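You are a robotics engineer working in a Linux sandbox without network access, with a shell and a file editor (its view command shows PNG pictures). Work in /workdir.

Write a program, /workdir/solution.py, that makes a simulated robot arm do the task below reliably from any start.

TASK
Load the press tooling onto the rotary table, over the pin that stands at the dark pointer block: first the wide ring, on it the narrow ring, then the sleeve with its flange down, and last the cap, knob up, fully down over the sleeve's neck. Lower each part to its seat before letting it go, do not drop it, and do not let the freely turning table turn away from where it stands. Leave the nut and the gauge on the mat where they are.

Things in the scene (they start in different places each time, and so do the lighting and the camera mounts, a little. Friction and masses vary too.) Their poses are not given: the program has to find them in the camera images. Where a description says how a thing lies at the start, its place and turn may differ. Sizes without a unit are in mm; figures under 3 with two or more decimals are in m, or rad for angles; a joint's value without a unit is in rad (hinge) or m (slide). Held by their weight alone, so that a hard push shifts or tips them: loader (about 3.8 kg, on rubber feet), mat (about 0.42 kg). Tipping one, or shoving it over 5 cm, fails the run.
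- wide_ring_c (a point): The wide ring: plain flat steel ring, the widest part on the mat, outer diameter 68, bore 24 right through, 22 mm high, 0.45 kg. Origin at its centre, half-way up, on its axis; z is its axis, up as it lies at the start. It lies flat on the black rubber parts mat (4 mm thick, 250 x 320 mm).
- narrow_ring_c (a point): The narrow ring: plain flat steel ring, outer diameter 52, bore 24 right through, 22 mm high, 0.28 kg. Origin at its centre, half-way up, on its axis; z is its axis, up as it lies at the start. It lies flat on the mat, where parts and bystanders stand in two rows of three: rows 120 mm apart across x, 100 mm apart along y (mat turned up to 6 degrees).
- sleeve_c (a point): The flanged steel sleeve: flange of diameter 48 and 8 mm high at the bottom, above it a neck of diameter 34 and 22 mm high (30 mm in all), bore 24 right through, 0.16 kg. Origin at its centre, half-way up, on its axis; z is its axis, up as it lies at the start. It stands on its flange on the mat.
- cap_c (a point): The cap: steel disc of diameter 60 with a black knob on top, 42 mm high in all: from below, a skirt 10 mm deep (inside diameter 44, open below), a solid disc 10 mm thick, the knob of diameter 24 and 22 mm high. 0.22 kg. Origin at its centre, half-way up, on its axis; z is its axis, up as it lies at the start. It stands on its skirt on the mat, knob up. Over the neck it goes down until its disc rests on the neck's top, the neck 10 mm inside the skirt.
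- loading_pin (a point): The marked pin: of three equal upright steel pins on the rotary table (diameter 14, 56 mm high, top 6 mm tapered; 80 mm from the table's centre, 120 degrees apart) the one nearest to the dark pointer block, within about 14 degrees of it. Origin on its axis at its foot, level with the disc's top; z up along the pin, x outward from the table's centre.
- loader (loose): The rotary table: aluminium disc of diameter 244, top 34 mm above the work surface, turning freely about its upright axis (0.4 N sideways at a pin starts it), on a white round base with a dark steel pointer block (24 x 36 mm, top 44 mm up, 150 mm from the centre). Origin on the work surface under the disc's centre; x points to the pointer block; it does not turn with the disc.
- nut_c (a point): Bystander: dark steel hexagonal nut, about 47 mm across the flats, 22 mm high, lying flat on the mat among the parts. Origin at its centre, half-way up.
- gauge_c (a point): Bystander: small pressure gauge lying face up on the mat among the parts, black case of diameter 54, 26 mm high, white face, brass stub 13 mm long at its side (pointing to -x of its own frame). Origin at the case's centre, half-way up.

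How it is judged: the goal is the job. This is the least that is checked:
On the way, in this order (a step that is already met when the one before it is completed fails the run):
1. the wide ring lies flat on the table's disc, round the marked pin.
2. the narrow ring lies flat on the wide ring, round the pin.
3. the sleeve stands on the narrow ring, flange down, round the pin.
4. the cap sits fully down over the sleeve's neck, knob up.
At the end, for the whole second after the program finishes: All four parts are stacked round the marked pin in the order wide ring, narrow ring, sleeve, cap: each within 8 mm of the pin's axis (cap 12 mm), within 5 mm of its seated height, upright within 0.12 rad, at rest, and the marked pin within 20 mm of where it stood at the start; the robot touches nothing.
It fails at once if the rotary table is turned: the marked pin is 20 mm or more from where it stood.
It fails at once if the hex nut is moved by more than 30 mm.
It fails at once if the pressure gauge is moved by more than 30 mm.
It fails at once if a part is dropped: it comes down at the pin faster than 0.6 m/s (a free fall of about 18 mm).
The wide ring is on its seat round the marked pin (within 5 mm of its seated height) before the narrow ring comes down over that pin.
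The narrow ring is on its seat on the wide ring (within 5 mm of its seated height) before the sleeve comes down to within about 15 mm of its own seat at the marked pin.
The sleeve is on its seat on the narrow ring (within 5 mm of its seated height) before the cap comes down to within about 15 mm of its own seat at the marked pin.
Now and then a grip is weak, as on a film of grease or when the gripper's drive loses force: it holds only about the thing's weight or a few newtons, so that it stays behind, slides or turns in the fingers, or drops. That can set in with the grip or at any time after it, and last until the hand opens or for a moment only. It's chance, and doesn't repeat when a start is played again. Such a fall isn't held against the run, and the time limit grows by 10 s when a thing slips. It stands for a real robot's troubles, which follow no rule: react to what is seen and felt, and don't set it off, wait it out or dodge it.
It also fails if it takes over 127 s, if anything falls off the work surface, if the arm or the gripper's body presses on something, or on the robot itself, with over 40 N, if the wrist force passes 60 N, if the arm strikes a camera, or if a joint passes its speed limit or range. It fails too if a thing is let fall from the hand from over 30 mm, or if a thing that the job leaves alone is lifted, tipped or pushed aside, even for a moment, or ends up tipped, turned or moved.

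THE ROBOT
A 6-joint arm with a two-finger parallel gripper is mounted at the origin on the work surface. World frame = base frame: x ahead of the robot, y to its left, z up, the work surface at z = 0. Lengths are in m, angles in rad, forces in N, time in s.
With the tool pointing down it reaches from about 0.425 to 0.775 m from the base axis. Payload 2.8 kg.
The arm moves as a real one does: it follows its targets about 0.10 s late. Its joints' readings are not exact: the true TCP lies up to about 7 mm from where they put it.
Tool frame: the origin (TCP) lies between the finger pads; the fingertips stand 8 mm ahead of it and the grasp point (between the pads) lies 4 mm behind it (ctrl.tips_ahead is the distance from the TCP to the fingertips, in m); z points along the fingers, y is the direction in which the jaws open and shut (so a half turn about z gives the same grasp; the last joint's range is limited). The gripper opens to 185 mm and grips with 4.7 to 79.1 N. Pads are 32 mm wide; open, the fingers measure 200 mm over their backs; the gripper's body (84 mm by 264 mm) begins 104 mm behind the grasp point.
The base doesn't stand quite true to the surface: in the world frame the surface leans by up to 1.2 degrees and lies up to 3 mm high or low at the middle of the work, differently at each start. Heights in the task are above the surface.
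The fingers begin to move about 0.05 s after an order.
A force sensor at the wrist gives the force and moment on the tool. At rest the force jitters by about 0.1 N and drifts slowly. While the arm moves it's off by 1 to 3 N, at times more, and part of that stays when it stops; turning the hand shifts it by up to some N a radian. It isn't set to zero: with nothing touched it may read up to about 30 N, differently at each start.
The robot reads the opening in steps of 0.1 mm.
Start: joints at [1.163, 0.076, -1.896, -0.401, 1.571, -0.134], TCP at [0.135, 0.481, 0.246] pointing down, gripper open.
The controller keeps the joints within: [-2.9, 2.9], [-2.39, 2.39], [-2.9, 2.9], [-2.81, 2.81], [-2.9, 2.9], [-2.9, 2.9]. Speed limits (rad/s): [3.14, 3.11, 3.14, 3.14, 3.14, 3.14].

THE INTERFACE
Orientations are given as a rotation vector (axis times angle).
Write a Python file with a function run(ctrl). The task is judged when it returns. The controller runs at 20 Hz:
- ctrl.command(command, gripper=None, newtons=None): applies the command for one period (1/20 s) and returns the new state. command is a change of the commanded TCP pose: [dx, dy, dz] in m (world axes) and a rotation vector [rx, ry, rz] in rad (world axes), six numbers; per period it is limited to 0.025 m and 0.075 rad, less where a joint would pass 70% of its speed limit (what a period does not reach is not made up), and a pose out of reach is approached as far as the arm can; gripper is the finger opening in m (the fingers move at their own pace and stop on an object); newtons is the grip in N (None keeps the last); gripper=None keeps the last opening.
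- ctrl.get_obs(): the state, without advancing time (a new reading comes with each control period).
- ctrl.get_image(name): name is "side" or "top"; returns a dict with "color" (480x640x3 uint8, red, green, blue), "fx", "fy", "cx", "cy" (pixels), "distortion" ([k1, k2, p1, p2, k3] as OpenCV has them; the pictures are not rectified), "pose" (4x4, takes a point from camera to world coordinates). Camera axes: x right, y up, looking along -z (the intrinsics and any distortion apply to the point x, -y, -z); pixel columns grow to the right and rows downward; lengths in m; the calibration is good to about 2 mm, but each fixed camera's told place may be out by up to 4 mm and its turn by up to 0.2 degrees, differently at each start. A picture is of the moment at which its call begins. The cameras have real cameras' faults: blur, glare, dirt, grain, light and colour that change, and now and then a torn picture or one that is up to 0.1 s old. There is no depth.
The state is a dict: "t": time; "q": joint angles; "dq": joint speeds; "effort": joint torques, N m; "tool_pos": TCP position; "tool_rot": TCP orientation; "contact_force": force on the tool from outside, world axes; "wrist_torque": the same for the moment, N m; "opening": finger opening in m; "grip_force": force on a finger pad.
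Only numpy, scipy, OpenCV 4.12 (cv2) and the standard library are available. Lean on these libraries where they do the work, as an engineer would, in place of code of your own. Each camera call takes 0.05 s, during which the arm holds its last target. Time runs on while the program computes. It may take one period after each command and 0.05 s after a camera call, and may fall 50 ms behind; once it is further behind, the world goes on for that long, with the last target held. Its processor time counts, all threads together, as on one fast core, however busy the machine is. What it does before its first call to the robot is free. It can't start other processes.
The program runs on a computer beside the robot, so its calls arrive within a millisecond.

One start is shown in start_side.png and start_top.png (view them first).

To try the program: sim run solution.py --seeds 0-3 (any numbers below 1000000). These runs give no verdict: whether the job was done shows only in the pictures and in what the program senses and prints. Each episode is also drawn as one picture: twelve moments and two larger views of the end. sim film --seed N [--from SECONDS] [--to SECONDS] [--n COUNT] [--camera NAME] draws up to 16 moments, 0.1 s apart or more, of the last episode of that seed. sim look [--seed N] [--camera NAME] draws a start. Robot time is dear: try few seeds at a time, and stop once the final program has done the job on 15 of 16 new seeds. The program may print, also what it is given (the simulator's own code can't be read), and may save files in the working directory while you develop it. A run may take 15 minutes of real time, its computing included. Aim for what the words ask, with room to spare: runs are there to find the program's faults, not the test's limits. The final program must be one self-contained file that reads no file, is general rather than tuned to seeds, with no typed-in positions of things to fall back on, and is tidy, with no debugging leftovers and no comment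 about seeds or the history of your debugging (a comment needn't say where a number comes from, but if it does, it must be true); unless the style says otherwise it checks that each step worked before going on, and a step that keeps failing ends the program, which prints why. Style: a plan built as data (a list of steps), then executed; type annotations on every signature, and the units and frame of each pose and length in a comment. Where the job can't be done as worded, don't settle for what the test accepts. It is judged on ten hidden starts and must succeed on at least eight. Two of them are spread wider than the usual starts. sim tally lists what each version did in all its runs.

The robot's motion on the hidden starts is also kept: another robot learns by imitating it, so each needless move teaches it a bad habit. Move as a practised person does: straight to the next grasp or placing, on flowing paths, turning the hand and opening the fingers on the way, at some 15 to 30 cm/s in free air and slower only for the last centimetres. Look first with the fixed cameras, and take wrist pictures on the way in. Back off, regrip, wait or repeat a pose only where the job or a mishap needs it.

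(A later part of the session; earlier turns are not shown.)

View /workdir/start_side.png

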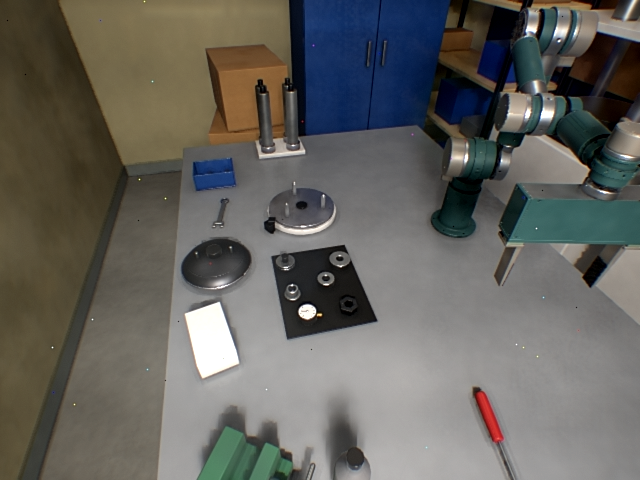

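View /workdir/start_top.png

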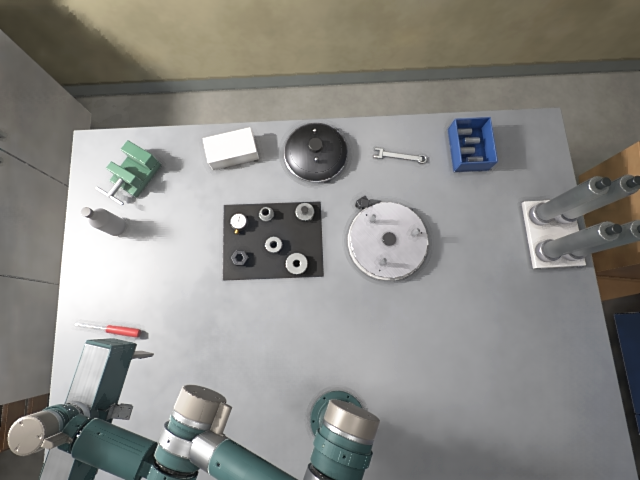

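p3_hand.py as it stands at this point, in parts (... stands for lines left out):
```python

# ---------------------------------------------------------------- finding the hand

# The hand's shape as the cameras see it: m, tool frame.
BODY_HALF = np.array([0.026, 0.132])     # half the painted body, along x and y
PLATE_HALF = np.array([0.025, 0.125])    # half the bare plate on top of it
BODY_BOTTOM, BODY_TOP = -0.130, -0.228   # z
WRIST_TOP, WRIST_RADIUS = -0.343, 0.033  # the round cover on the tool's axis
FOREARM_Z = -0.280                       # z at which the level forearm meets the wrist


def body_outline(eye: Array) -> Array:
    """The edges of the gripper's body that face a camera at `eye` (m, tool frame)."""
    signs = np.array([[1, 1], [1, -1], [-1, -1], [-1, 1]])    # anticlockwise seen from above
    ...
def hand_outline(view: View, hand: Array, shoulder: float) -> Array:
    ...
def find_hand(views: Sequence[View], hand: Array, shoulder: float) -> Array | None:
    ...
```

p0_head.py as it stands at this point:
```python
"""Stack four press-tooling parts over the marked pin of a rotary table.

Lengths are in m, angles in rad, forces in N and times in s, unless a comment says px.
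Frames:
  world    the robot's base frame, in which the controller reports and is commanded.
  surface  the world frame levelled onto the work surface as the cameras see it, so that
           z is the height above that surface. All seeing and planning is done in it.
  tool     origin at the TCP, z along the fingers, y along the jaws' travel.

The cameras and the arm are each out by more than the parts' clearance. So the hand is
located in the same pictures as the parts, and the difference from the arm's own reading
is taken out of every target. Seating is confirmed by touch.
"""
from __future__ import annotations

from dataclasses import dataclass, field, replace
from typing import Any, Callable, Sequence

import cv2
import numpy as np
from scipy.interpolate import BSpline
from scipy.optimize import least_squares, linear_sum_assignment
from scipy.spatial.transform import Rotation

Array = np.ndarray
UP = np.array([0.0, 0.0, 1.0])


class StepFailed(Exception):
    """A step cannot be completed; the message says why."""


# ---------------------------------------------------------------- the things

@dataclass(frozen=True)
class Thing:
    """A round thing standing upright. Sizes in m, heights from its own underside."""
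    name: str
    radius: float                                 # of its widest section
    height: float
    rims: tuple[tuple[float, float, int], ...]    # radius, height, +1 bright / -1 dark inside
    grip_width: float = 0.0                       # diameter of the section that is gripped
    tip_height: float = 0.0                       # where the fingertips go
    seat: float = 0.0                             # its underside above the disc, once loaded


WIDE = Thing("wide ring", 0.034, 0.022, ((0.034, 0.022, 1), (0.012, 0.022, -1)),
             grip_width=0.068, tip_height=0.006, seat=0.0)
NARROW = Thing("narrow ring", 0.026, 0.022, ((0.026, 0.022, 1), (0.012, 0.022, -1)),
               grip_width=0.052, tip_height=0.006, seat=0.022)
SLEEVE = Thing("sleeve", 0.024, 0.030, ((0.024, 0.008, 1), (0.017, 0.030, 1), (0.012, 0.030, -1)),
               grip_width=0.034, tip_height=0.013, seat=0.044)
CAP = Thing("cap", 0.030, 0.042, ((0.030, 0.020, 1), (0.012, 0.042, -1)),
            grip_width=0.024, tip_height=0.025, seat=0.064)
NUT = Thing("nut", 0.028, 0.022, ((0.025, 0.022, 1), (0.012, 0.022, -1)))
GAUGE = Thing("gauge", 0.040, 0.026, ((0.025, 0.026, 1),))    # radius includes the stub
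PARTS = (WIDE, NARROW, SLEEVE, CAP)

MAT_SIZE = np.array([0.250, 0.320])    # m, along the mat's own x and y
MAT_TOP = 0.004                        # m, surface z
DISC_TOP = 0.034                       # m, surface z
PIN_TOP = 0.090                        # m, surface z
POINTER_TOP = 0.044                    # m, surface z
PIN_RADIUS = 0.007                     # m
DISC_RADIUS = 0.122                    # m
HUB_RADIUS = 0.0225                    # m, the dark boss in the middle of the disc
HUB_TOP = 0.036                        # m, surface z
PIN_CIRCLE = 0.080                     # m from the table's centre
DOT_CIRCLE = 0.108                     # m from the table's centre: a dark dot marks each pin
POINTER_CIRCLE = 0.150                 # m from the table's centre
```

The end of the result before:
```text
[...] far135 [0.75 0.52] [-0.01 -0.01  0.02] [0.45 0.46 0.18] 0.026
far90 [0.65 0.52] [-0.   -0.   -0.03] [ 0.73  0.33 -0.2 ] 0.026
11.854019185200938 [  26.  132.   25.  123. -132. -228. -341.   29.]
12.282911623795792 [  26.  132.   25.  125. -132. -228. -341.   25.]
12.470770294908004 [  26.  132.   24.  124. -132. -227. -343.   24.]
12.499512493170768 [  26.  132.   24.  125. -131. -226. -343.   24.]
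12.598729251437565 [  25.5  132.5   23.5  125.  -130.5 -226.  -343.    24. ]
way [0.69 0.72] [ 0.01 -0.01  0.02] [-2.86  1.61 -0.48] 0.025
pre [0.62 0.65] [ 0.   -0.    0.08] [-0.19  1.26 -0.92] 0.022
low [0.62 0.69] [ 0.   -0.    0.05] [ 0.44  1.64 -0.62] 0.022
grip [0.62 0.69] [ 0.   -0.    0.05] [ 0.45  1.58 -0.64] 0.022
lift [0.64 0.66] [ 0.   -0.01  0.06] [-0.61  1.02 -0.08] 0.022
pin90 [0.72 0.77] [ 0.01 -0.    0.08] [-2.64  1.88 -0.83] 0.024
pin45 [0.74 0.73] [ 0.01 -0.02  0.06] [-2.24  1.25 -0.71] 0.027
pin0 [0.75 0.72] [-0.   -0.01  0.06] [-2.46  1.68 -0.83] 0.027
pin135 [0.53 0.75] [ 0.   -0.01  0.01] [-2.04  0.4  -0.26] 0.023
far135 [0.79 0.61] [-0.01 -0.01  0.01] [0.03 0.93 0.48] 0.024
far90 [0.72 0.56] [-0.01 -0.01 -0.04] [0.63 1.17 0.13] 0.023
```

```bash
cd /workdir; python3 - <<'E'
s=open('p3_hand.py').read()
s=s.replace('[0.026, 0.132]','[0.0255, 0.1325]').replace('[0.025, 0.125]','[0.0235, 0.125]').replace('-0.130, -0.228','-0.1305, -0.226').replace('-0.343, 0.033','-0.343, 0.024').replace('< 0.044','< 0.038')
s=s.replace("BODY_HALF = np.array([0.0255, 0.1325])     #","BODY_HALF = np.array([0.0255, 0.1325])    #").replace("-0.226   #","-0.226   #").replace("0.024  #","0.024   #").replace("-0.280                       #","-0.280                        #")
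open('p3_hand.py','w').write(s)
E
cat > p4_arm.py <<'E'

# ---------------------------------------------------------------- moving the arm

PERIOD = 0.05            # s
CRUISE_SPEED = 0.28      # m/s
ACCELERATION = 0.6       # m/s^2
TURN_SPEED = 1.1         # rad/s
INNER_REACH = 0.44       # m from the base's axis that paths keep
FORCE_GUARD = 18.0       # N of unexpected force that stop a free move


class Mishap(Exception):
    """Something went wrong that another try may put right; the message says what."""


@dataclass(frozen=True)
class Waypoint:
    """A corner of a path."""
    place: Array                   # of the TCP: m, surface frame
    speed: float = CRUISE_SPEED    # m/s, the limit on the way to it
    blend_in: float = 0.0          # m before it at which its rounding begins
    blend_out: float = 0.0         # m after it at which its rounding ends


def round_corners(start: Array, waypoints: Sequence[Waypoint]) -> tuple[Array, Array]:
    """Dense points (m, surface frame) along the rounded path, and the speed limit (m/s) at each."""
    corners = [start, *(waypoint.place for waypoint in waypoints)]
    t = np.linspace(0, 1, 30)[1:, None]
    points, limits = [start[None]], [[waypoints[0].speed]]
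    for i, waypoint in enumerate(waypoints):
        here, corner, beyond = points[-1][-1], corners[i + 1], corners[min(i + 2, len(waypoints))]
        back, ahead = here - corner, beyond - corner
        enter = corner + back * min(1, waypoint.blend_in / (np.linalg.norm(back) + 1e-9))
        leave = corner + ahead * min(0.5, waypoint.blend_out / (np.linalg.norm(ahead) + 1e-9))
        points += [here + t * (enter - here), (1 - t) ** 2 * enter + 2 * t * (1 - t) * corner + t ** 2 * leave]
        limits += [np.full(len(t), waypoint.speed), np.full(len(t), CRUISE_SPEED)]
    path = np.vstack(points)
    distinct = np.linalg.norm(np.diff(path, axis=0, prepend=np.inf), axis=1) > 1e-6
    return path[distinct], np.concatenate(limits)[distinct]


def time_path(path: Array, limits: Array, yaws: tuple[float, float], end_speed: float) -> Array:
    """One row of x, y, z (m, surface frame) and yaw (rad) per period, starting from rest."""
    moves = np.diff(path, axis=0)
    lengths = np.linalg.norm(moves, axis=1)
    across = np.concatenate([[0], np.cumsum(np.linalg.norm(moves[:, :2], axis=1) + 1e-3 * lengths)])
    yaw = yaws[0] + (yaws[1] - yaws[0]) * across / across[-1]
    bend = np.linalg.norm(np.diff(moves / lengths[:, None], axis=0), axis=1) * 2 / (lengths[1:] + lengths[:-1])
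    speed = np.minimum(limits, np.concatenate([[0], np.sqrt(1.5 * ACCELERATION / (bend + 1e-9)), [end_speed]]))
    speed[1:] = np.minimum(speed[1:], TURN_SPEED * lengths / (np.abs(np.diff(yaw)) + 1e-9))
    for i, length in enumerate(lengths):
        speed[i + 1] = min(speed[i + 1], np.sqrt(speed[i] ** 2 + 2 * ACCELERATION * length))
    for i, length in reversed(list(enumerate(lengths))):
        speed[i] = min(speed[i], np.sqrt(speed[i + 1] ** 2 + 2 * ACCELERATION * length))
    times = np.concatenate([[0], np.cumsum(2 * lengths / (speed[1:] + speed[:-1]))])
    ticks = np.linspace(0, times[-1], int(np.ceil(times[-1] / PERIOD)) + 1)[1:]
    return np.column_stack([np.interp(ticks, times, column) for column in (*path.T, yaw)])


def tool_rotation(yaw: float) -> Rotation:
    """The tool pointing straight down with its x axis at `yaw` (rad, surface frame)."""
    return Rotation.from_euler("xz", [np.pi, yaw])


class Arm:
    """The robot and its cameras, in the surface frame and with the arm's error taken out."""

    def __init__(self, ctrl: Any, corrections: list[Array]) -> None:
        self.ctrl, self.corrections = ctrl, corrections
        self.level = corrections[0]                      # 4x4, world to surface frame, m
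        self.state = ctrl.get_obs()
        self.forces = [self.state["contact_force"]]      # N, world axes, one per period
        self.sightings: list[tuple[Array, Array]] = []   # TCP as read, and as seen less read: m
        start = self.reading()
        self.sent_place = start[:3, 3]                   # the controller's target: m, surface frame
        self.sent_rotation = Rotation.from_matrix(start[:3, :3])
        self.yaw = float(np.arctan2(start[1, 0], start[0, 0]))    # rad, of the target's x axis
        self.stride = np.zeros(3)                        # m that the target moved in the last period

    def reading(self) -> Array:
        """The tool's pose according to the joints (4x4, m, tool to surface frame)."""
        return self.level @ make_pose(self.state["tool_rot"], self.state["tool_pos"], 0 * UP)

    def error_at(self, place: Array) -> tuple[Array, float]:
        """The TCP as seen less as read near `place`, and the doubt in that (m, surface frame).

        This is Gaussian-process regression on the sightings so far.
        """
        spread, reach, noise = 0.005, 0.5, 0.0006    # m
        if not self.sightings:
            return np.zeros(3), spread
        places, errors = (np.array(column) for column in zip(*self.sightings))
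        kernel = np.exp(-0.5 * (cdist(np.vstack([places, place]), places) / reach) ** 2)
        gains = np.linalg.solve(kernel[:-1] + (noise / spread) ** 2 * np.eye(len(places)), kernel[-1])
        return gains @ errors, spread * float(np.sqrt(max(0.0, 1 - gains @ kernel[-1])))

    def place(self) -> Array:
        """Where the TCP is (m, surface frame)."""
        read = self.reading()[:3, 3]
        return read + self.error_at(read)[0]

    def target(self) -> Array:
        """Where the TCP has been sent (m, surface frame)."""
        return self.sent_place + self.error_at(self.sent_place)[0]

    def force(self) -> Array:
        """The mean wrist force over the last few periods, with the sensor's offset (N, world axes)."""
        return np.mean(self.forces[-4:], axis=0)

    def command(self, stride: Array, yaw: float, opening: float | None = None,
                newtons: float | None = None) -> None:
        """One period: move the target by `stride` (m, surface frame) and turn it to `yaw` (rad)."""
        turn = (tool_rotation(yaw) * self.sent_rotation.inv()).as_rotvec()
        turn[:2] = np.clip(turn[:2], -0.002, 0.002)
        to_world = self.level[:3, :3].T
        self.state = self.ctrl.command(np.concatenate([to_world @ stride, to_world @ turn]), opening, newtons)
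        self.forces.append(self.state["contact_force"])
        self.sent_place, self.sent_rotation = self.sent_place + stride, Rotation.from_rotvec(turn) * self.sent_rotation
        self.yaw, self.stride = yaw, stride

    def hold(self, periods: int, opening: float | None = None, newtons: float | None = None) -> None:
        """Keep still, while the fingers go to `opening` (m)."""
        for _ in range(periods):
            self.command(np.zeros(3), self.yaw, opening, newtons)

    def brake(self) -> None:
        """Come smoothly to rest."""
        while (speed := np.linalg.norm(self.stride) / PERIOD) > 0:
            self.command(self.stride * max(0, 1 - 2 * ACCELERATION * PERIOD / speed), self.yaw)

    def follow(self, waypoints: Sequence[Waypoint], yaw: float, end_speed: float = 0.0,
               each_period: Callable[[], float | None] = lambda: None) -> None:
        """Flow through the waypoints, turning to `yaw` (rad) on the way and ending at `end_speed` (m/s).

        `each_period` may raise a Mishap, or return a new opening (m) for the fingers.
        """
        as_read = [replace(each, place=each.place - self.error_at(each.place)[0]) for each in waypoints]
        for *place, angle in time_path(*round_corners(self.sent_place, as_read), (self.yaw, yaw), end_speed):
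            self.command(np.array(place) - self.sent_place, angle, each_period())
            if np.linalg.norm(self.forces[-1] - np.median(self.forces[-12:], axis=0)) > FORCE_GUARD:
                self.command(self.reading()[:3, 3] - self.sent_place - self.stride, self.yaw)
                self.hold(1)
                raise Mishap("the hand met something on its way")

    def look(self, count: int) -> list[View]:
        """The top and the side view, each the mean of `count` pictures."""
        views = take_views(self.ctrl, count, self.corrections)
        self.state = self.ctrl.get_obs()
        return views

    def sight_hand(self, views: Sequence[View]) -> bool:
        """Learn the arm's error here from views of the resting hand; False if it was not seen."""
        guess = self.reading()
        read = guess[:3, 3].copy()
        guess[:3, 3] = self.place()
        seen = find_hand(views, guess, self.state["q"][0])
        print('  sight %.2f'%self.state['t'], (read*1e3).round(), 'pred', ((guess[:3,3]-read)*1e3).round(1), 'seen', None if seen is None else ((seen[:3,3]-read)*1e3).round(1), np.round(find_hand.dbg[0],2)) #DBG
        if seen is None or np.linalg.norm(seen[:3, 3] - guess[:3, 3]) > 0.004 + 3 * self.error_at(read)[1]:
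            return False
        self.sightings.append((read, seen[:3, 3] - read))
        return True


def take_views(ctrl: Any, count: int, corrections: Sequence[Array]) -> list[View]:
    """The top and the side view; `corrections` (4x4, m) take their told poses to the surface frame."""
    return [make_view([ctrl.get_image(name) for _ in range(count)], correction)
            for name, correction in zip(("top", "side"), corrections)]

E
sed -i 's/^from scipy.interpolate import BSpline$//; s/^from scipy.optimize import least_squares, linear_sum_assignment/from scipy.optimize import linear_sum_assignment\nfrom scipy.spatial.distance import cdist/' p0_head.py
python3 - <<'E'
s=open('/workdir/p0_head.py').read().replace("import numpy as np\n\nfrom scipy","import numpy as np\nfrom scipy");open('/workdir/p0_head.py','w').write(s)
E
cat > p5_job.py <<'E'

# ---------------------------------------------------------------- the steps

GRIP_FORCE = 20.0        # N: ample for the parts, yet they slide before a jam overloads the wrist
FINGER_GAP = 0.010       # m between each open finger and the part
FINGER_SIZE = np.array([0.032, 0.010])    # m, a fingertip along the tool's x and y
FACING_YAW = np.pi / 2   # rad: the side camera sees between the fingers
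WRIST_LIMIT = 2.7        # rad that the last joint is kept within
MAX_DOUBT = 0.0015       # m of doubt in the hand's place above which it is sighted first
TOUCH_FORCE = 6.0        # N
SEAT_TOLERANCE = 0.004   # m
MAX_TRIES = 4            # for each part


@dataclass
class Job:
    """All that the steps share."""
    arm: Arm
    scene: Scene
    loaded: list[Thing] = field(default_factory=list)
    # From the TCP to the middle of the held part's underside: m, tool frame.
    in_hand: Array = field(default_factory=lambda: np.zeros(3))

    def clear_height(self) -> float:
        """The top of the pins, or of the stack if that is higher (m, surface z)."""
        return max([PIN_TOP, *(DISC_TOP + part.seat + part.height for part in self.loaded)])

    def tcp_for(self, underside: Array, yaw: float) -> Array:
        """The TCP's place that puts the held part at `underside` (m, surface frame), at `yaw` (rad)."""
        return underside - tool_rotation(yaw).apply(self.in_hand)


def choose_yaw(job: Job, part: Thing, place: Array) -> float:
    """A yaw (rad) at which the open fingers clear everything round `part` at `place` (m, surface frame)."""
    scene = job.scene
    circles = [(spot, thing.radius, spot[2] + thing.height)
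               for thing, spot in scene.places.items() if thing is not part]
    circles += [(pin, PIN_RADIUS, PIN_TOP) for pin in scene.pins()]
    circles += [(scene.table + POINTER_CIRCLE * heading(scene.pointer_angle), 0.028, POINTER_TOP),
                (scene.table, DISC_RADIUS + 0.006, DISC_TOP)]
    yaws = np.radians(np.arange(-10, 171, 5))
    yaws = yaws[np.abs(np.arctan2(place[1], place[0]) - yaws) < WRIST_LIMIT]
    finger = [0, part.grip_width / 2 + FINGER_GAP + FINGER_SIZE[1] / 2]
    room = np.full(len(yaws), 0.010)
    for centre, radius, top in circles:
        offset = (centre - place) * [1, 1, 0]
        if top > place[2] + part.tip_height - 0.003 and np.linalg.norm(offset) > 0.015:
            local = np.abs(np.column_stack([heading(yaws) @ offset, heading(yaws + np.pi / 2) @ offset]))
            gaps = np.maximum(np.abs(local - finger) - FINGER_SIZE / 2, 0)
            room = np.minimum(room, np.linalg.norm(gaps, axis=1) - radius)
    best = np.argmax(room - 0.002 * np.abs(yaws - FACING_YAW) - 0.001 * np.abs(yaws - job.arm.yaw))
    print('  yaw',part.name,np.degrees(yaws[best]).round(),room[best].round(4)) #DBG
    if room[best] < 0:
        raise StepFailed(f"there is no room for the fingers round the {part.name}")
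    return float(yaws[best])


def arch(start: Array, end: Array, cruise: float, rise: float, fall: float) -> list[Waypoint]:
    """Up from `start`, across at height `cruise` and down to `end` (m, surface frame).

    The top `rise` and `fall` (m) of the two uprights are rounded off.
    """
    over_start, over_end = np.array([*start[:2], max(cruise, start[2])]), np.array([*end[:2], cruise])
    waypoints = [Waypoint(over_start, blend_in=rise, blend_out=0.08)] if start[2] < cruise - 0.002 else []
    span = over_end - over_start
    share = np.clip(-(over_start[:2] @ span[:2]) / (span[:2] @ span[:2] + 1e-9), 0, 1)
    nearest = over_start + share * span
    if 0.1 < share < 0.9 and np.linalg.norm(nearest[:2]) < INNER_REACH:
        nearest[:2] *= (INNER_REACH + 0.02) / np.linalg.norm(nearest[:2])
        waypoints.append(Waypoint(nearest, blend_in=0.2, blend_out=0.2))
    return [*waypoints, Waypoint(over_end, blend_in=0.09, blend_out=fall), Waypoint(end)]


def sight_at_rest(arm: Arm) -> None:
    """Let the arm settle and locate the hand."""
    arm.hold(3)
    if not any(arm.sight_hand(arm.look(2)) for _ in range(3)):
        raise StepFailed("the cameras do not show the hand")


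def check_held(job: Job, part: Thing) -> None:
    """Raise a Mishap unless the part is between the fingers."""
    if abs(job.arm.state["opening"] - part.grip_width) > 0.003:
        raise Mishap(f"the {part.name} is not in the fingers")


def reach_for(job: Job, part: Thing) -> None:
    """Bring the open fingers down on either side of the part."""
    arm, place = job.arm, job.scene.places[part]
    yaw, opening = choose_yaw(job, part, place), part.grip_width + 2 * FINGER_GAP
    grasp = place + (part.tip_height + arm.ctrl.tips_ahead) * UP
    above = place + (max(part.height, NARROW.height) + 0.028 + arm.ctrl.tips_ahead) * UP
    clear = job.clear_height() + arm.ctrl.tips_ahead + 0.005
    start = arm.target()

    def open_when_clear() -> float | None:
        return opening if arm.place()[2] > clear else None

    path = arch(start, above, clear + 0.025, 0.022, 0.05)
    if arm.error_at(grasp)[1] > 2 * MAX_DOUBT:
        arm.follow(path, yaw, each_period=open_when_clear)
        sight_at_rest(arm)
        path = [Waypoint(above - 0.015 * UP, blend_in=0.008, blend_out=0.008)]
    arm.follow([*path, Waypoint(grasp + 0.010 * UP, 0.12), Waypoint(grasp, 0.05)], yaw,
               each_period=open_when_clear)


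def grip(job: Job, part: Thing) -> None:
    """Close the fingers, and note from the cameras just how the part sits in them."""
    arm = job.arm
    arm.hold(3, part.grip_width - 0.012, GRIP_FORCE)
    arm.sight_hand(arm.look(2))
    check_held(job, part)
    job.in_hand = tool_rotation(arm.yaw).inv().apply(job.scene.places[part] - arm.place()) * [1, 0, 1]
    print('  in_hand',(job.in_hand*1e3).round(1),arm.state['opening'],arm.state['grip_force']) #DBG


def carry(job: Job, part: Thing) -> None:
    """Take the part to just above the marked pin."""
    arm, seat = job.arm, job.scene.seat(part)
    yaw = choose_yaw(job, part, seat)
    hover = job.tcp_for(np.array([*seat[:2], job.clear_height() + 0.014]), yaw)
    sure = arm.error_at(hover)[1] < MAX_DOUBT
    arm.follow(arch(arm.target(), hover, hover[2] + 0.020, 0.035, 0.020), yaw, 0.05 if sure else 0.0,
               each_period=lambda: check_held(job, part))
    if not sure:
        sight_at_rest(arm)


def lower(job: Job, part: Thing) -> None:
    """Lower the part round the pin until it is felt to touch its seat."""
    arm = job.arm
    goal = job.tcp_for(job.scene.seat(part), arm.yaw)
    entry = job.clear_height() - job.scene.seat(part)[2]    # m above the seat where it meets the pin or neck
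    free = arm.force()
    while True:
        check_held(job, part)
        push, height = arm.forces[-1] - free, arm.target()[2] - goal[2]
        if push[2] > TOUCH_FORCE or height < -0.009:
            break
        if np.linalg.norm(push[:2]) > 4.0:
            goal[:2] += 0.0007 * push[:2] / np.linalg.norm(push[:2])
        aside = np.clip(goal - arm.target(), -0.0015, 0.0015) * [1, 1, 0]
        speed = np.interp(height, [0.003, 0.016], [0.018, 0.08])
        speed = min(speed, 0.05 if height > entry - 0.010 else 0.08, -arm.stride[2] / PERIOD + ACCELERATION * PERIOD)
        arm.command(aside - speed * PERIOD * UP, arm.yaw)
    miss = arm.place() - goal
    print('  touch %.2f'%arm.state['t'],part.name,(miss*1e3).round(1),push.round(1)) #DBG
    arm.command((arm.place() - arm.target())[2] * UP, arm.yaw)
    if miss[2] > SEAT_TOLERANCE:
        raise StepFailed(f"the {part.name} stopped above its seat")


def release(job: Job, part: Thing) -> None:
    """Let go of the seated part."""
    arm = job.arm
    arm.hold(2, part.grip_width + 2 * FINGER_GAP)
    arm.sight_hand(arm.look(1))
    job.scene.places[part] = job.scene.seat(part)
    job.loaded.append(part)


def withdraw(job: Job, part: Thing) -> None:
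    arm = job.arm
    arm.follow([Waypoint(arm.target() + 0.06 * UP)], arm.yaw)


@dataclass(frozen=True)
class Step:
    """One entry of the plan."""
    action: Callable[[Job, Thing], None]
    part: Thing


def make_plan() -> list[Step]:
    """The whole job, in order."""
    plan = [Step(action, part) for part in PARTS for action in (reach_for, grip, carry, lower, release)]
    return [*plan, Step(withdraw, PARTS[-1])]


def run(ctrl: Any) -> None:
    """Load the four parts, or print why that could not be done."""
    cv2.setNumThreads(1)
    try:
        scene = find_scene(take_views(ctrl, 4, [np.eye(4), np.eye(4)]))
        job = Job(Arm(ctrl, scene.corrections), scene)
        run.job = job #DBG
        for step in make_plan():
            step.action(job, step.part)
    except (StepFailed, Mishap) as reason:
        print(f"Stopped: {reason}.")
E
cat > dev_tail.py <<'E'

_run = run
class Rec:
    def __init__(s,c): s.c=c; s.log=[]; s.ims=[]; s.tips_ahead=c.tips_ahead
    def get_obs(s): return s.c.get_obs()
    def command(s,d,g=None,n=None):
        o=s.c.command(d,g,n); s.log.append(dict(o,d=np.array(d),g=g)); return o
    def get_image(s,n):
        o=s.c.get_obs(); i=s.c.get_image(n); s.ims.append((n,o,i)); return i
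def run(ctrl):
    import pickle,os,time
    r=Rec(ctrl)
    try:
        _run(r); print('end t',ctrl.get_obs()['t'])
        if EXTRA: EXTRA(r,run.job)
    finally:
        tag='%d'%(time.time()*10%1e7); os.makedirs('runs',exist_ok=True)
        ims=[(n,o,dict(i,color=cv2.imencode('.png',i['color'],[cv2.IMWRITE_PNG_COMPRESSION,1])[1])) for n,o,i in r.ims[:120]]
        pickle.dump((r.log,ims),open('runs/%s.pkl'%tag,'wb')); print('saved',tag)
def final_look(r,job):
    a=job.arm; p=a.target(); th=np.arctan2(p[1],p[0]); th+=-.6 if th>0 else .6
    a.follow([Waypoint(.52*heading(th)+.22*UP)],np.pi/2); a.hold(4); V=a.look(3)
    for part in job.loaded[-1:]:
        print('FINAL',part.name,((refine_place(V[0],part,job.scene.seat(part))-job.scene.seat(part))*1e3).round(1))
EXTRA=final_look
E
cat > mk.sh <<'E'
cat p[0-9]_*.py > lib.py; cat lib.py dev_tail.py $1 > dev.py; grep -v '#DBG' lib.py > solution.py
E
sh mk.sh; time sim run dev.py --seeds 7
```

```text
seed 7: ran (37.66 s, 1.51 s of it while the program computed)
  peaks (forces smoothed over 0.04 s; joint_speed as a share of its limit): {'wrist_N': 7.63, 'joint_speed': 0.37}
  printed:
    mat 0.8077529072761536
    table 1.9665855169296265 0.779512882232666
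    ptr [1.32 0.09 0.01]
    margin 0.36 support [0.77 0.73 0.52 0.58 0.41 0.77] next 0.21
      yaw wide ring 90.0 0.01
      sight 4.64 [556. -66.  64.] pred [0. 0. 0.] seen [-0.4  1.4 -0.4] [0.63 0.68]
      sight 5.64 [556. -66.  19.] pred [-0.3  1.4 -0.4] seen [ 0.5  0.8 -1.1] [0.61 0.68]
      in_hand [ 0.2 -0.  14.1] 0.067968 20.000739542338124
      yaw wide ring 90.0 0.01
      sight 8.49 [486. 310. 119.] pred [-0.2  1.  -0.3] seen [-2.5  2.  -0.8] [0.73 0.78]
      touch 9.89 wide ring [0.8 0.3 1.2] [-2.5 -1.2  8.9]
      sight 10.14 [488. 309.  50.] pred [-2.2  1.8 -1. ] seen [-1.7  2.4 -0.5] [0.7  0.79]
      yaw narrow ring 90.0 0.01
      sight 13.79 [ 628. -159.   20.] pred [ 0.6  0.7 -0.8] seen [ 1.   0.4 -1.1] [0.69 0.61]
      in_hand [ 0.4 -0.  14.7] 0.051455999999999995 19.99902715132066
      yaw narrow ring 90.0 0.01
      touch 17.64 narrow ring [0.9 0.5 2.6] [-0.3 -0.9  6.5]
      sight 17.89 [488. 308.  73.] pred [-2.   2.2 -0.7] seen [-1.9  2.4 -0.4] [0.72 0.78]
      yaw sleeve 90.0 0.01
      sight 21.84 [ 662. -275.   27.] pred [ 1.4  0.  -1.1] seen [ 1.5  1.  -0.5] [0.75 0.6 ]
      in_hand [-0.6 -0.  22.4] 0.033408 19.996816640086763
      yaw sleeve 90.0 0.01
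      touch 25.74 sleeve [0.5 0.2 3. ] [-0.6 -1.5  7.1]
      sight 25.99 [488. 309. 103.] pred [-2.2  2.2 -0.6] seen [-2.2  2.2 -0.5] [0.73 0.79]
      yaw cap 90.0 0.01
      sight 29.14 [462. -86.  39.] pred [-0.   1.2 -0.7] seen [ 0.1  0.5 -1.4] [0.68 0.71]
      in_hand [ 0.5 -0.  33.8] 0.023295999999999997 19.991413950920105
      yaw cap 90.0 0.01
      touch 32.44 cap [1.  0.9 1.4] [-0.5 -1.3  7. ]
      sight 32.69 [488. 308. 132.] pred [-2.4  2.2 -0.5] seen [-2.2  2.2 -0.3] [0.72 0.78]
    end t 33.3417
    FINAL cap [3.  1.7 0. ]
    saved 2265969
seed 7 drawn, picture: /workdir/pics/film_14_7.png
1 run

real	1m20.467s
user	0m0.033s
sys	0m0.021s
```

View /workdir/pics/film_14_7.png

```bash
cd /workdir; cat > lg.py <<'E'
import pickle,sys,numpy as np
np.set_printoptions(precision=1,suppress=True,linewidth=200)
log,ims=pickle.load(open(f'runs/{sys.argv[1]}.pkl','rb'))
P=log[0]['tool_pos'].copy()
for o in log:
    P=P+o['d'][:3]
    if any(float(a)<=o['t']<=float(b) for a,b in zip(sys.argv[2::2],sys.argv[3::2])): print('%.2f'%o['t'],o['tool_pos']*1e3,'lag',(o['tool_pos']-P)*1e3,'v',o['d'][:3]*2e4,'F',o['contact_force'],'M',o['wrist_torque']*100,round(o['opening']*1e3,1),round(o['grip_force'],1))
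E
python3 lg.py 2265969 4.6 6.5 8.4 11 16.2 18
```

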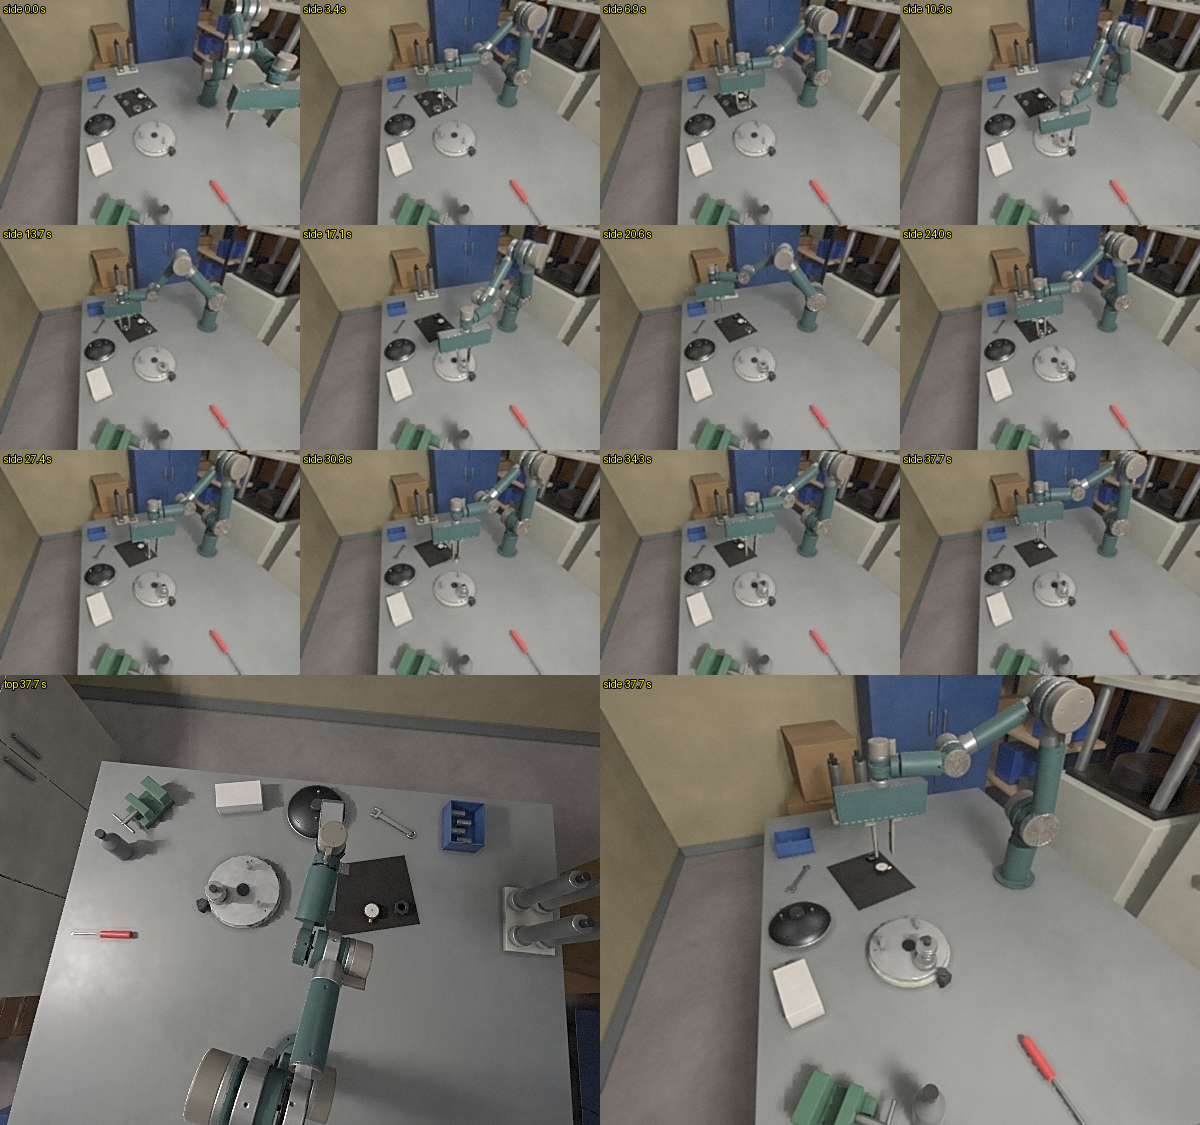

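```text
4.69 [555.3 -66.8  63.1] lag [ 0.3 -0.7  2.4] v [  0.5  -1.2 -14.7] F [  3.2 -11.5   1.6] M [-24.3  -1.7   6.7] 88.1 0.0
4.74 [555.5 -66.8  62.8] lag [ 0.4 -0.5  4.3] v [  1.5  -3.6 -43.9] F [  3.  -11.5   1.8] M [-26.5  -0.7   5.8] 88.1 0.0
4.79 [556.1 -66.9  62. ] lag [ 0.8 -0.4  7.1] v [  2.4  -6.  -73.2] F [  3.  -11.6   2.9] M [-25.1  -4.    5. ] 88.1 0.0
4.84 [556.7 -67.1  59.9] lag [ 1.3 -0.2 10.2] v [   3.    -6.8 -102.7] F [  3.1 -11.7   2.7] M [-25.3  -4.6   5.8] 88.1 0.0
4.89 [556.9 -67.1  56. ] lag [ 1.4  0.  12.9] v [   2.7   -4.2 -131.7] F [  2.6 -12.1   2.8] M [-25.   -2.8   8. ] 88.1 0.0
4.94 [556.9 -67.1  50.4] lag [ 1.3 -0.  13.6] v [   1.5    0.6 -126.3] F [  2.9 -11.9   2.4] M [-26.2  -3.3   6.2] 88.1 0.0
4.99 [556.6 -67.   43.6] lag [ 0.9  0.  11.9] v [   1.     1.3 -101.1] F [  3.3 -11.6   2.1] M [-26.3  -4.6   6.2] 88.1 0.0
5.04 [555.9 -66.9  36.8] lag [0.2 0.1 8.7] v [  0.7   0.9 -71.8] F [  3.4 -11.6   0.9] M [-26.3  -2.8   6.6] 88.1 0.0
5.09 [555.2 -66.7  31.1] lag [-0.5  0.3  5.5] v [  0.5   0.7 -50.5] F [  2.8 -11.2   0.4] M [-24.5  -1.7   6.7] 88.1 0.0
5.14 [554.9 -66.6  27.1] lag [-0.8  0.3  3.9] v [  0.5   0.7 -49.5] F [  2.9 -11.9   0.6] M [-25.5  -0.5   7.1] 88.1 0.0
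5.19 [555.1 -66.7  24.6] lag [-0.6  0.2  3.9] v [  0.5   0.7 -49.5] F [  2.9 -12.    1. ] M [-26.1  -1.    6.5] 88.1 0.0
5.24 [555.6 -66.8  22.8] lag [-0.1  0.1  4.2] v [  0.4   0.6 -42.5] F [  3.2 -12.    1.4] M [-26.6  -3.3   8.7] 88.1 0.0
5.29 [556.  -66.9  21. ] lag [ 0.2 -0.   3.2] v [  0.1   0.2 -14.8] F [  2.9 -12.1   1.3] M [-27.4  -3.    7.1] 88.1 0.0
5.34 [555.9 -66.9  19.4] lag [ 0.1 -0.   1.5] v [0. 0. 0.] F [  3.3 -12.2   0.9] M [-27.   -3.5   5.6] 88.1 0.0
5.39 [555.7 -66.8  18.4] lag [-0.1  0.   0.6] v [0. 0. 0.] F [  3.1 -11.8   0.9] M [-25.2  -1.5   5.7] 84.0 0.0
5.44 [555.7 -66.8  18.4] lag [-0.   0.   0.5] v [0. 0. 0.] F [  3.1 -11.6   1.4] M [-23.2  -1.7   6.6] 76.4 0.0
5.69 [555.7 -66.6  18.4] lag [-0.   0.2 -0.9] v [-0.2 -0.5 29.4] F [  3.  -13.2   0.3] M [-66.6   5.2   8.9] 68.0 20.0
5.74 [555.7 -66.6  18.4] lag [-0.   0.3 -2.4] v [-0.2 -0.5 29.7] F [  3.2 -13.1  -0.5] M [-62.1   1.    6.4] 68.0 20.0
5.79 [555.6 -66.3  18.8] lag [-0.1  0.7 -5.8] v [-0.4 -1.2 75. ] F [  3.8 -11.5  -2.1] M [-26.4 -14.8   5.6] 68.0 20.0
5.84 [554.6 -65.9  19.9] lag [-1.1  1.1 -9.7] v [ -0.6  -1.6 102.3] F [  3.  -11.8  -3.4] M [-26.5  -4.3   6.6] 68.0 20.0
5.89 [553.5 -65.6  23. ] lag [ -2.2   1.5 -13.3] v [ -0.8  -2.1 133.3] F [  3.4 -11.5  -3.5] M [-26.1  -4.4   6.4] 68.0 20.0
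5.94 [552.5 -65.4  27.9] lag [ -3.2   1.9 -16.5] v [ -0.9  -2.5 162.1] F [  2.6 -12.2  -3.8] M [-27.8  -5.6   8.4] 68.0 20.0
5.99 [551.6 -65.1  34.4] lag [ -4.    2.3 -19.6] v [ -1.1  -3.  192.2] F [  2.7 -11.7  -3.5] M [-25.7   0.1   6.5] 68.0 20.0
6.04 [551.2 -65.   42.7] lag [ -4.3   2.5 -22.4] v [ -1.2  -3.4 221.4] F [  3.2 -11.3  -3.6] M [-25.8  -2.6   6.3] 68.0 20.0
6.09 [551.3 -65.1  52.5] lag [ -4.2   2.7 -24.8] v [ -1.4  -3.8 244.9] F [  3.  -12.1  -3.5] M [-27.1  -4.4   8.3] 68.0 20.0
6.14 [551.5 -65.1  63.8] lag [ -3.9   2.8 -24.9] v [ -1.3  -3.5 225.5] F [  2.1 -11.7  -3.2] M [-26.3  -1.5   7.9] 68.0 20.0
6.19 [552.  -65.2  76. ] lag [ -3.3   2.8 -22.4] v [ -1.1  -3.  195.7] F [  2.9 -11.7  -1.9] M [-25.5  -1.9   6.8] 68.0 20.0
6.24 [552.8 -65.4  87.8] lag [ -2.4   2.5 -18.9] v [ -1.9   2.8 166.6] F [  2.7 -11.2  -0.9] M [-28.7  -4.    7. ] 68.0 20.0
6.29 [553.5 -65.6  98.3] lag [ -1.4   0.5 -15.5] v [ -8.3  37.8 141.7] F [  2.4 -11.6  -0. ] M [-27.   -6.2   6.2] 68.0 20.0
6.34 [553.6 -65.3 107. ] lag [ -0.4  -3.3 -13. ] v [-15.9  79.5 124.2] F [  3.2 -12.7  -0.8] M [-42.1  -8.8   5.1] 68.0 20.0
6.39 [553.1 -63.4 114.1] lag [  0.3  -7.7 -11.5] v [-24.6 126.2 110.4] F [  3.7 -13.3  -1.1] M [-46.5  -6.9   5.8] 68.0 20.0
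6.44 [552.1 -59.3 119.9] lag [  1.  -12.2 -10.2] v [-33.1 172.9  92.4] F [  3.8 -13.5  -1.4] M [-51.8  -7.    6.4] 68.0 20.0
6.49 [550.8 -52.8 125. ] lag [  1.7 -16.4  -8.7] v [-40.6 213.7  71.1] F [  2.6 -12.7  -2.3] M [-46.8   6.9   6.6] 68.0 20.0
8.54 [485.1 308.7 122.7] lag [-1.2  1.7  2.2] v [ 30.3 -19.  -30. ] F [  3.1 -12.   -2.3] M [-28.6   0.9   7. ] 68.0 20.0
8.59 [485.5 308.9 122.8] lag [-1.6  1.8  4.7] v [ 15.3   0.7 -49.8] F [  3.  -11.9  -0.9] M [-30.2   1.6   6.5] 68.0 20.0
8.64 [486.4 309.2 122. ] lag [-0.7  2.1  6.4] v [  0.3   0.7 -50. ] F [  3.2 -11.8  -1.4] M [-28.9  -0.8   6.7] 68.0 20.0
8.69 [487.1 309.4 120. ] lag [0.  2.2 6.9] v [  0.3   0.8 -50. ] F [  3.7 -11.6  -1.3] M [-24.3  -6.4   6.2] 68.0 20.0
8.74 [487.1 309.2 117. ] lag [0.1 2.  6.4] v [  0.3   0.8 -50. ] F [  3.5 -11.7  -2.1] M [-25.7  -4.9   6.1] 68.0 20.0
8.79 [486.9 308.8 113.7] lag [-0.2  1.6  5.7] v [  0.3   0.8 -50. ] F [  2.8 -11.5  -2.2] M [-26.7  -2.9   7.2] 68.0 20.0
8.84 [486.7 308.5 110.7] lag [-0.5  1.2  5.1] v [  0.3   0.8 -50. ] F [  3.1 -11.9  -2.3] M [-28.4  -1.1   5.8] 68.0 20.0
8.89 [486.6 308.3 107.9] lag [-0.5  1.   4.8] v [  0.3   0.8 -50. ] F [  3.3 -11.9  -2.4] M [-28.   -4.5   7.1] 68.0 20.0
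8.94 [486.8 308.2 105.4] lag [-0.4  0.9  4.8] v [  0.3   0.8 -50. ] F [  2.9 -11.8  -1.9] M [-27.4  -3.4   7.3] 68.0 20.0
8.99 [487.  308.1 103. ] lag [-0.2  0.8  4.9] v [  0.3   0.8 -50. ] F [  3.2 -11.2  -1.9] M [-26.7  -0.7   6.8] 68.0 20.0
9.04 [487.1 308.1 100.6] lag [-0.   0.7  6.5] v [  0.6   1.1 -80. ] F [  3.1 -11.5  -1.8] M [-28.2  -1.2   6.4] 68.0 20.0
9.09 [487.5 308.2  97.9] lag [0.3 0.7 7.8] v [  0.5   1.2 -80. ] F [  3.3 -11.7  -1.6] M [-27.7  -2.9   7.7] 68.0 20.0
9.14 [487.7 308.3  94.4] lag [0.5 0.7 8.3] v [  0.5   1.2 -80. ] F [  3.8 -11.6  -1.4] M [-25.7  -4.2   6. ] 68.0 20.0
9.19 [487.6 308.2  90.2] lag [0.4 0.6 8.1] v [  0.5   1.2 -80. ] F [  3.6 -11.5  -2. ] M [-27.6  -2.1   7. ] 68.0 20.0
9.24 [487.4 308.1  85.8] lag [0.2 0.4 7.8] v [  0.5   1.2 -80. ] F [  3.1 -11.8  -2.5] M [-28.2  -1.3   6.3] 68.0 20.0
9.29 [487.3 308.1  81.5] lag [0.  0.3 7.5] v [  0.4   1.2 -80. ] F [  3.1 -11.8  -2.3] M [-27.3  -1.7   7.1] 68.0 20.0
9.34 [487.3 308.1  77.4] lag [-0.   0.2  7.3] v [  0.4   1.2 -80. ] F [  3.4 -11.9  -2.3] M [-29.1  -2.5   6.5] 68.0 20.0
9.39 [487.4 308.1  73.4] lag [0.  0.2 7.3] v [  0.4   1.2 -80. ] F [  3.  -11.2  -2.2] M [-26.2  -3.8   5.7] 68.0 20.0
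9.44 [487.5 308.1  69.5] lag [0.1 0.2 6.8] v [  0.3   1.1 -67.5] F [  2.9 -12.   -2. ] M [-25.4  -3.9   7.7] 68.0 20.0
9.49 [487.4 308.1  65.7] lag [0.1 0.1 5.5] v [  0.2   0.8 -51.4] F [  2.9 -11.6  -1.9] M [-26.   -3.    5.7] 68.0 20.0
9.54 [487.3 308.   62.3] lag [-0.1  0.   4.1] v [  0.2   0.6 -39.1] F [  3.4 -11.3  -2.9] M [-26.9  -2.7   5.6] 68.0 20.0
9.59 [487.2 308.   59.6] lag [-0.2 -0.   2.9] v [  0.1   0.5 -29.7] F [  3.  -11.2  -2.7] M [-25.9   0.5   6.1] 68.0 20.0
9.64 [487.3 308.   57.8] lag [-0.1 -0.   2.2] v [  0.1   0.4 -22.6] F [  3.1 -11.6  -2.1] M [-27.1  -2.1   5.9] 68.0 20.0
9.69 [487.4 308.1  56.6] lag [0.  0.1 2. ] v [  0.1   0.3 -18. ] F [  3.  -11.9  -2.1] M [-26.9  -0.6   6.9] 68.0 20.0
9.74 [487.6 308.2  55.9] lag [0.2 0.1 2.1] v [  0.1   0.3 -18. ] F [  2.8 -12.   -2.2] M [-29.1  -1.    6.6] 68.0 20.0
9.79 [487.8 308.3  55.3] lag [0.4 0.2 2.4] v [  0.1   0.3 -18. ] F [  3.1 -11.7  -2.1] M [-29.5  -4.4   7.5] 68.0 20.0
9.84 [488.  308.3  54.6] lag [0.6 0.2 2.6] v [  0.1   0.3 -18. ] F [  3.2 -11.7  -1.8] M [-26.8  -2.3   6.2] 68.0 20.0
9.89 [488.2 308.4  54. ] lag [0.8 0.3 2.9] v [  0.1   0.3 -18. ] F [  0.8 -13.    6.3] M [-47.5  71.    7.7] 68.0 20.0
9.94 [488.9 308.7  54. ] lag [1.5 0.7 0. ] v [-0.6 -0.8 58.2] F [  3.5 -10.2   8.3] M [11.6 21.4  1.9] 68.0 20.0
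9.99 [488.8 308.7  54. ] lag [ 1.5  0.7 -0. ] v [0. 0. 0.] F [  2.3 -10.8   8.3] M [ 0.4 46.   5.2] 68.0 20.0
10.04 [488.7 308.6  53.8] lag [ 1.3  0.5 -0.2] v [0. 0. 0.] F [  3.6 -11.4   1.7] M [-24.6  -6.8   5.7] 72.1 0.0
10.19 [487.8 308.2  53.3] lag [ 0.4  0.1 -1.9] v [-0.1 -0.3 24.1] F [  3.  -11.7   1. ] M [-26.5  -5.    6.4] 86.9 0.0
10.24 [487.4 308.   53.6] lag [ 0.  -0.1 -3.5] v [-0.1 -0.5 37.3] F [  3.3 -11.5   0.8] M [-27.7  -4.5   6.1] 87.7 0.0
10.29 [486.8 307.7  54.6] lag [-0.5 -0.3 -6.2] v [-0.2 -0.9 73.9] F [  3.3 -11.3   1.1] M [-24.9  -7.1   5.8] 87.9 0.0
10.34 [485.9 307.2  56.4] lag [-1.5 -0.7 -9.6] v [ -0.3  -1.3 104.2] F [  3.2 -11.7   0.2] M [-25.2  -6.6   6.6] 87.9 0.0
10.39 [484.7 306.7  59.6] lag [ -2.6  -1.1 -13.1] v [ -0.4  -1.6 134.6] F [  2.3 -12.3   0.2] M [-30.    0.5   7.1] 87.9 0.0
10.44 [484.4 306.5  64.9] lag [ -2.9  -1.2 -16. ] v [ -0.5  -2.  164.4] F [  3.  -12.    0.2] M [-27.6  -1.4   7.7] 87.9 0.0
10.49 [484.5 306.6  72.1] lag [ -2.8  -1.  -18.4] v [ -0.6  -2.3 190.6] F [  3.3 -11.9   0.6] M [-27.3  -4.7   6. ] 87.9 0.0
10.54 [484.6 306.7  80.7] lag [ -2.6  -0.9 -18.5] v [ -0.6  -2.1 173.7] F [  2.8 -12.2   1.5] M [-28.2  -4.    7.4] 87.9 0.0
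10.59 [485.1 306.9  90.2] lag [ -2.1  -0.6 -16.2] v [ -0.5  -1.8 144. ] F [  3.5 -11.7   2.2] M [-26.8  -2.8   6.6] 87.9 0.0
10.64 [485.7 307.2  99.4] lag [ -1.5  -0.  -12.6] v [  0.4  -4.  113.9] F [  2.6 -11.5   3.3] M [-25.8  -5.    5.5] 88.1 0.0
10.69 [486.2 307.4 107.3] lag [-1.6  2.  -9.3] v [ 10.4 -36.9  93. ] F [  2.5 -11.4   3. ] M [-26.6  -3.5   7.5] 88.1 0.0
10.74 [486.5 307.  113.5] lag [-2.5  5.8 -7.4] v [ 24.5 -83.6  83.9] F [  2.4 -10.5   2.3] M [-18.3  -1.3   6. ] 88.1 0.0
10.79 [486.9 304.9 118.1] lag [-4.  10.1 -6.2] v [  38.2 -129.    69.4] F [  2.2 -10.    2.2] M [-13.1   2.9   6.6] 84.0 0.0
10.84 [488.1 300.4 121.8] lag [-5.3 13.9 -5.2] v [  49.4 -165.8   53.8] F [  1.8 -10.2   2.2] M [-13.9   4.2   5.9] 77.1 0.0
10.89 [490.8 293.9 125.4] lag [-5.6 17.4 -3.6] v [  59.5 -199.1   39.8] F [  1.8 -10.1   1.2] M [-13.7   5.6   6.1] 73.7 0.0
10.94 [495.1 285.7 129.4] lag [-4.7 20.7 -1. ] v [  68.7 -229.7   27.6] F [  3.1 -10.8   1.8] M [-14.7  -3.2   8.7] 72.6 0.0
10.99 [499.5 275.6 132.4] lag [-4.1 23.5  1.2] v [  77.3 -258.1   16.5] F [  4.1 -10.    2.3] M [-15.3  -3.4   6.6] 72.2 0.0
16.24 [495.2 272.5 142.7] lag [  2.9 -15.6   2.8] v [-51.  169.8 -17.3] F [  2.9 -11.2  -2.1] M [-16.6   1.6   7.7] 51.5 20.0
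16.29 [492.2 282.3 142. ] lag [  2.  -12.8   3.1] v [-42.1 140.6 -21.9] F [  2.6 -10.8  -2.2] M [-14.    3.    6.4] 51.5 20.0
16.34 [489.6 290.5 140.9] lag [  1.  -10.2   3.5] v [-33.  110.4 -27.2] F [  2.1 -11.   -2.1] M [-12.2   4.4   8.3] 51.5 20.0
16.39 [487.5 296.9 139.5] lag [ 0.  -7.6  3.7] v [-23.2  78.1 -34.2] F [  2.9 -10.7  -1.2] M [-14.3   1.2   5.9] 51.5 20.0
16.44 [485.7 301.7 137.5] lag [-1.1 -4.7  3.8] v [-11.   37.7 -42.7] F [  2.5 -10.5  -1.7] M [-12.9   3.3   6.1] 51.5 20.0
16.49 [484.9 305.  135.4] lag [-1.9 -1.6  4.8] v [ -0.3   2.6 -61.6] F [  2.7 -10.4  -1.5] M [-11.6   5.    7.7] 51.5 20.0
16.54 [485.5 306.8 133.4] lag [-1.4  0.2  7.1] v [  0.3   1.  -85.7] F [  2.5 -10.7  -2.2] M [-21.8  11.4   8.5] 51.5 20.0
16.59 [487.5 307.8 131.7] lag [0.6 1.2 8.7] v [  0.2   0.8 -64.9] F [  3.4 -11.6  -0.8] M [-21.1  -9.8   6.6] 51.5 20.0
16.64 [488.8 308.3 129.1] lag [1.9 1.6 8.5] v [  0.4   0.7 -50. ] F [  4.1 -11.   -0.5] M [-22.1 -13.1   6.1] 51.5 20.0
16.69 [488.6 308.2 125.4] lag [1.7 1.5 7.3] v [  0.2   0.6 -50. ] F [  3.8 -11.2  -1.8] M [-25.6  -6.6   6.3] 51.5 20.0
16.74 [488.  307.8 121.7] lag [1.1 1.1 6.2] v [  0.2   0.6 -50. ] F [  3.3 -11.7  -2.2] M [-28.7   1.5   5.8] 51.5 20.0
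16.79 [487.6 307.6 118.6] lag [0.6 0.8 5.6] v [  0.2   0.6 -50. ] F [  3.3 -12.1  -2.1] M [-28.6  -0.5   6. ] 51.5 20.0
16.84 [487.4 307.5 115.9] lag [0.5 0.7 5.4] v [  0.2   0.6 -50. ] F [  2.8 -11.8  -1.9] M [-28.8  -1.8   5.9] 51.5 20.0
16.89 [487.4 307.5 113.5] lag [0.5 0.7 5.4] v [  0.2   0.6 -50. ] F [  3.2 -11.9  -1.7] M [-27.3  -3.6   6.3] 51.5 20.0
16.94 [487.5 307.5 111. ] lag [0.5 0.6 5.5] v [  0.2   0.6 -50. ] F [  2.8 -12.1  -1.5] M [-28.4  -2.6   7.9] 51.5 20.0
16.99 [487.4 307.5 108.5] lag [0.5 0.6 5.4] v [  0.2   0.6 -50. ] F [  3.2 -12.   -1.7] M [-28.   -4.1   5.6] 51.5 20.0
17.04 [487.4 307.4 105.9] lag [0.4 0.5 5.4] v [  0.2   0.6 -50. ] F [  3.  -11.6  -1.8] M [-27.   -1.9   9.4] 51.5 20.0
17.09 [487.4 307.4 103.3] lag [0.4 0.5 5.3] v [  0.2   0.6 -50. ] F [  3.5 -11.6  -1.7] M [-28.5  -2.1   6.5] 51.5 20.0
17.14 [487.4 307.4 100.8] lag [0.4 0.4 6.7] v [  0.5   1.  -80. ] F [  2.8 -12.   -1.4] M [-27.8   1.3   7.2] 51.5 20.0
17.19 [487.6 307.5  98. ] lag [0.6 0.5 7.9] v [  0.3   1.  -80. ] F [  3.4 -11.7  -0.7] M [-27.   -3.8   6.3] 51.5 20.0
17.24 [487.8 307.6  94.4] lag [0.7 0.5 8.2] v [  0.2   0.9 -75.2] F [  3.8 -11.7  -1. ] M [-26.8  -4.6   6.2] 51.5 20.0
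17.29 [487.6 307.5  90.3] lag [0.5 0.4 6.9] v [  0.1   0.7 -57.3] F [  3.6 -12.   -1.2] M [-26.   -4.2   5.8] 51.5 20.0
17.34 [487.2 307.3  86.2] lag [0.1 0.1 5. ] v [  0.1   0.5 -43.6] F [  3.3 -11.8  -2.2] M [-27.5  -2.2   5.2] 51.5 20.0
17.39 [486.8 307.1  82.8] lag [-0.2 -0.   3.3] v [  0.    0.4 -33.2] F [  3.1 -12.1  -2.3] M [-29.3  -0.6   5.6] 51.5 20.0
17.44 [486.7 307.1  80.5] lag [-0.3 -0.1  2.2] v [  0.    0.3 -25.3] F [  3.2 -12.   -2.5] M [-28.9  -2.4   5.9] 51.5 20.0
17.49 [486.9 307.2  79.1] lag [-0.2 -0.   1.8] v [  0.    0.2 -19.3] F [  3.2 -11.9  -2.7] M [-28.5  -2.3   7.6] 51.5 20.0
17.54 [487.1 307.3  78.3] lag [0.1 0.1 1.8] v [  0.    0.2 -18. ] F [  3.2 -11.5  -2. ] M [-26.3  -3.    6.5] 51.5 20.0
17.59 [487.4 307.4  77.7] lag [0.3 0.2 2.1] v [  0.1   0.2 -18. ] F [  3.1 -11.5  -1.1] M [-25.3  -2.    4.9] 51.5 20.0
17.64 [487.9 307.7  77.6] lag [0.9 0.5 3. ] v [  0.1   0.2 -18. ] F [  2.5 -11.7   4.9] M [-26.4  34.8   4.6] 51.5 20.0
17.69 [488.5 308.   77.6] lag [ 1.5  0.8 -0. ] v [-0.6 -0.8 59.2] F [  3.6 -10.6   7. ] M [4.3 8.9 2.5] 51.5 20.0
17.74 [488.5 308.   77.6] lag [ 1.5  0.8 -0. ] v [0. 0. 0.] F [  2.4 -11.2   7. ] M [-7.8 31.5  5.5] 51.5 20.0
17.79 [488.3 307.8  77.3] lag [ 1.3  0.6 -0.3] v [0. 0. 0.] F [  3.3 -11.4   1.1] M [-25.7  -4.4   5.7] 55.6 0.0
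17.94 [487.3 307.3  76.8] lag [ 0.3  0.2 -1.7] v [-0.1 -0.2 18.3] F [  3.1 -11.4   1.5] M [-25.6  -4.3   5.9] 70.9 0.0
17.99 [486.9 307.2  77.1] lag [-0.1  0.  -3.5] v [-0.1 -0.5 41.8] F [  3.3 -11.8   1.6] M [-26.5  -5.4   7.4] 71.7 0.0
```

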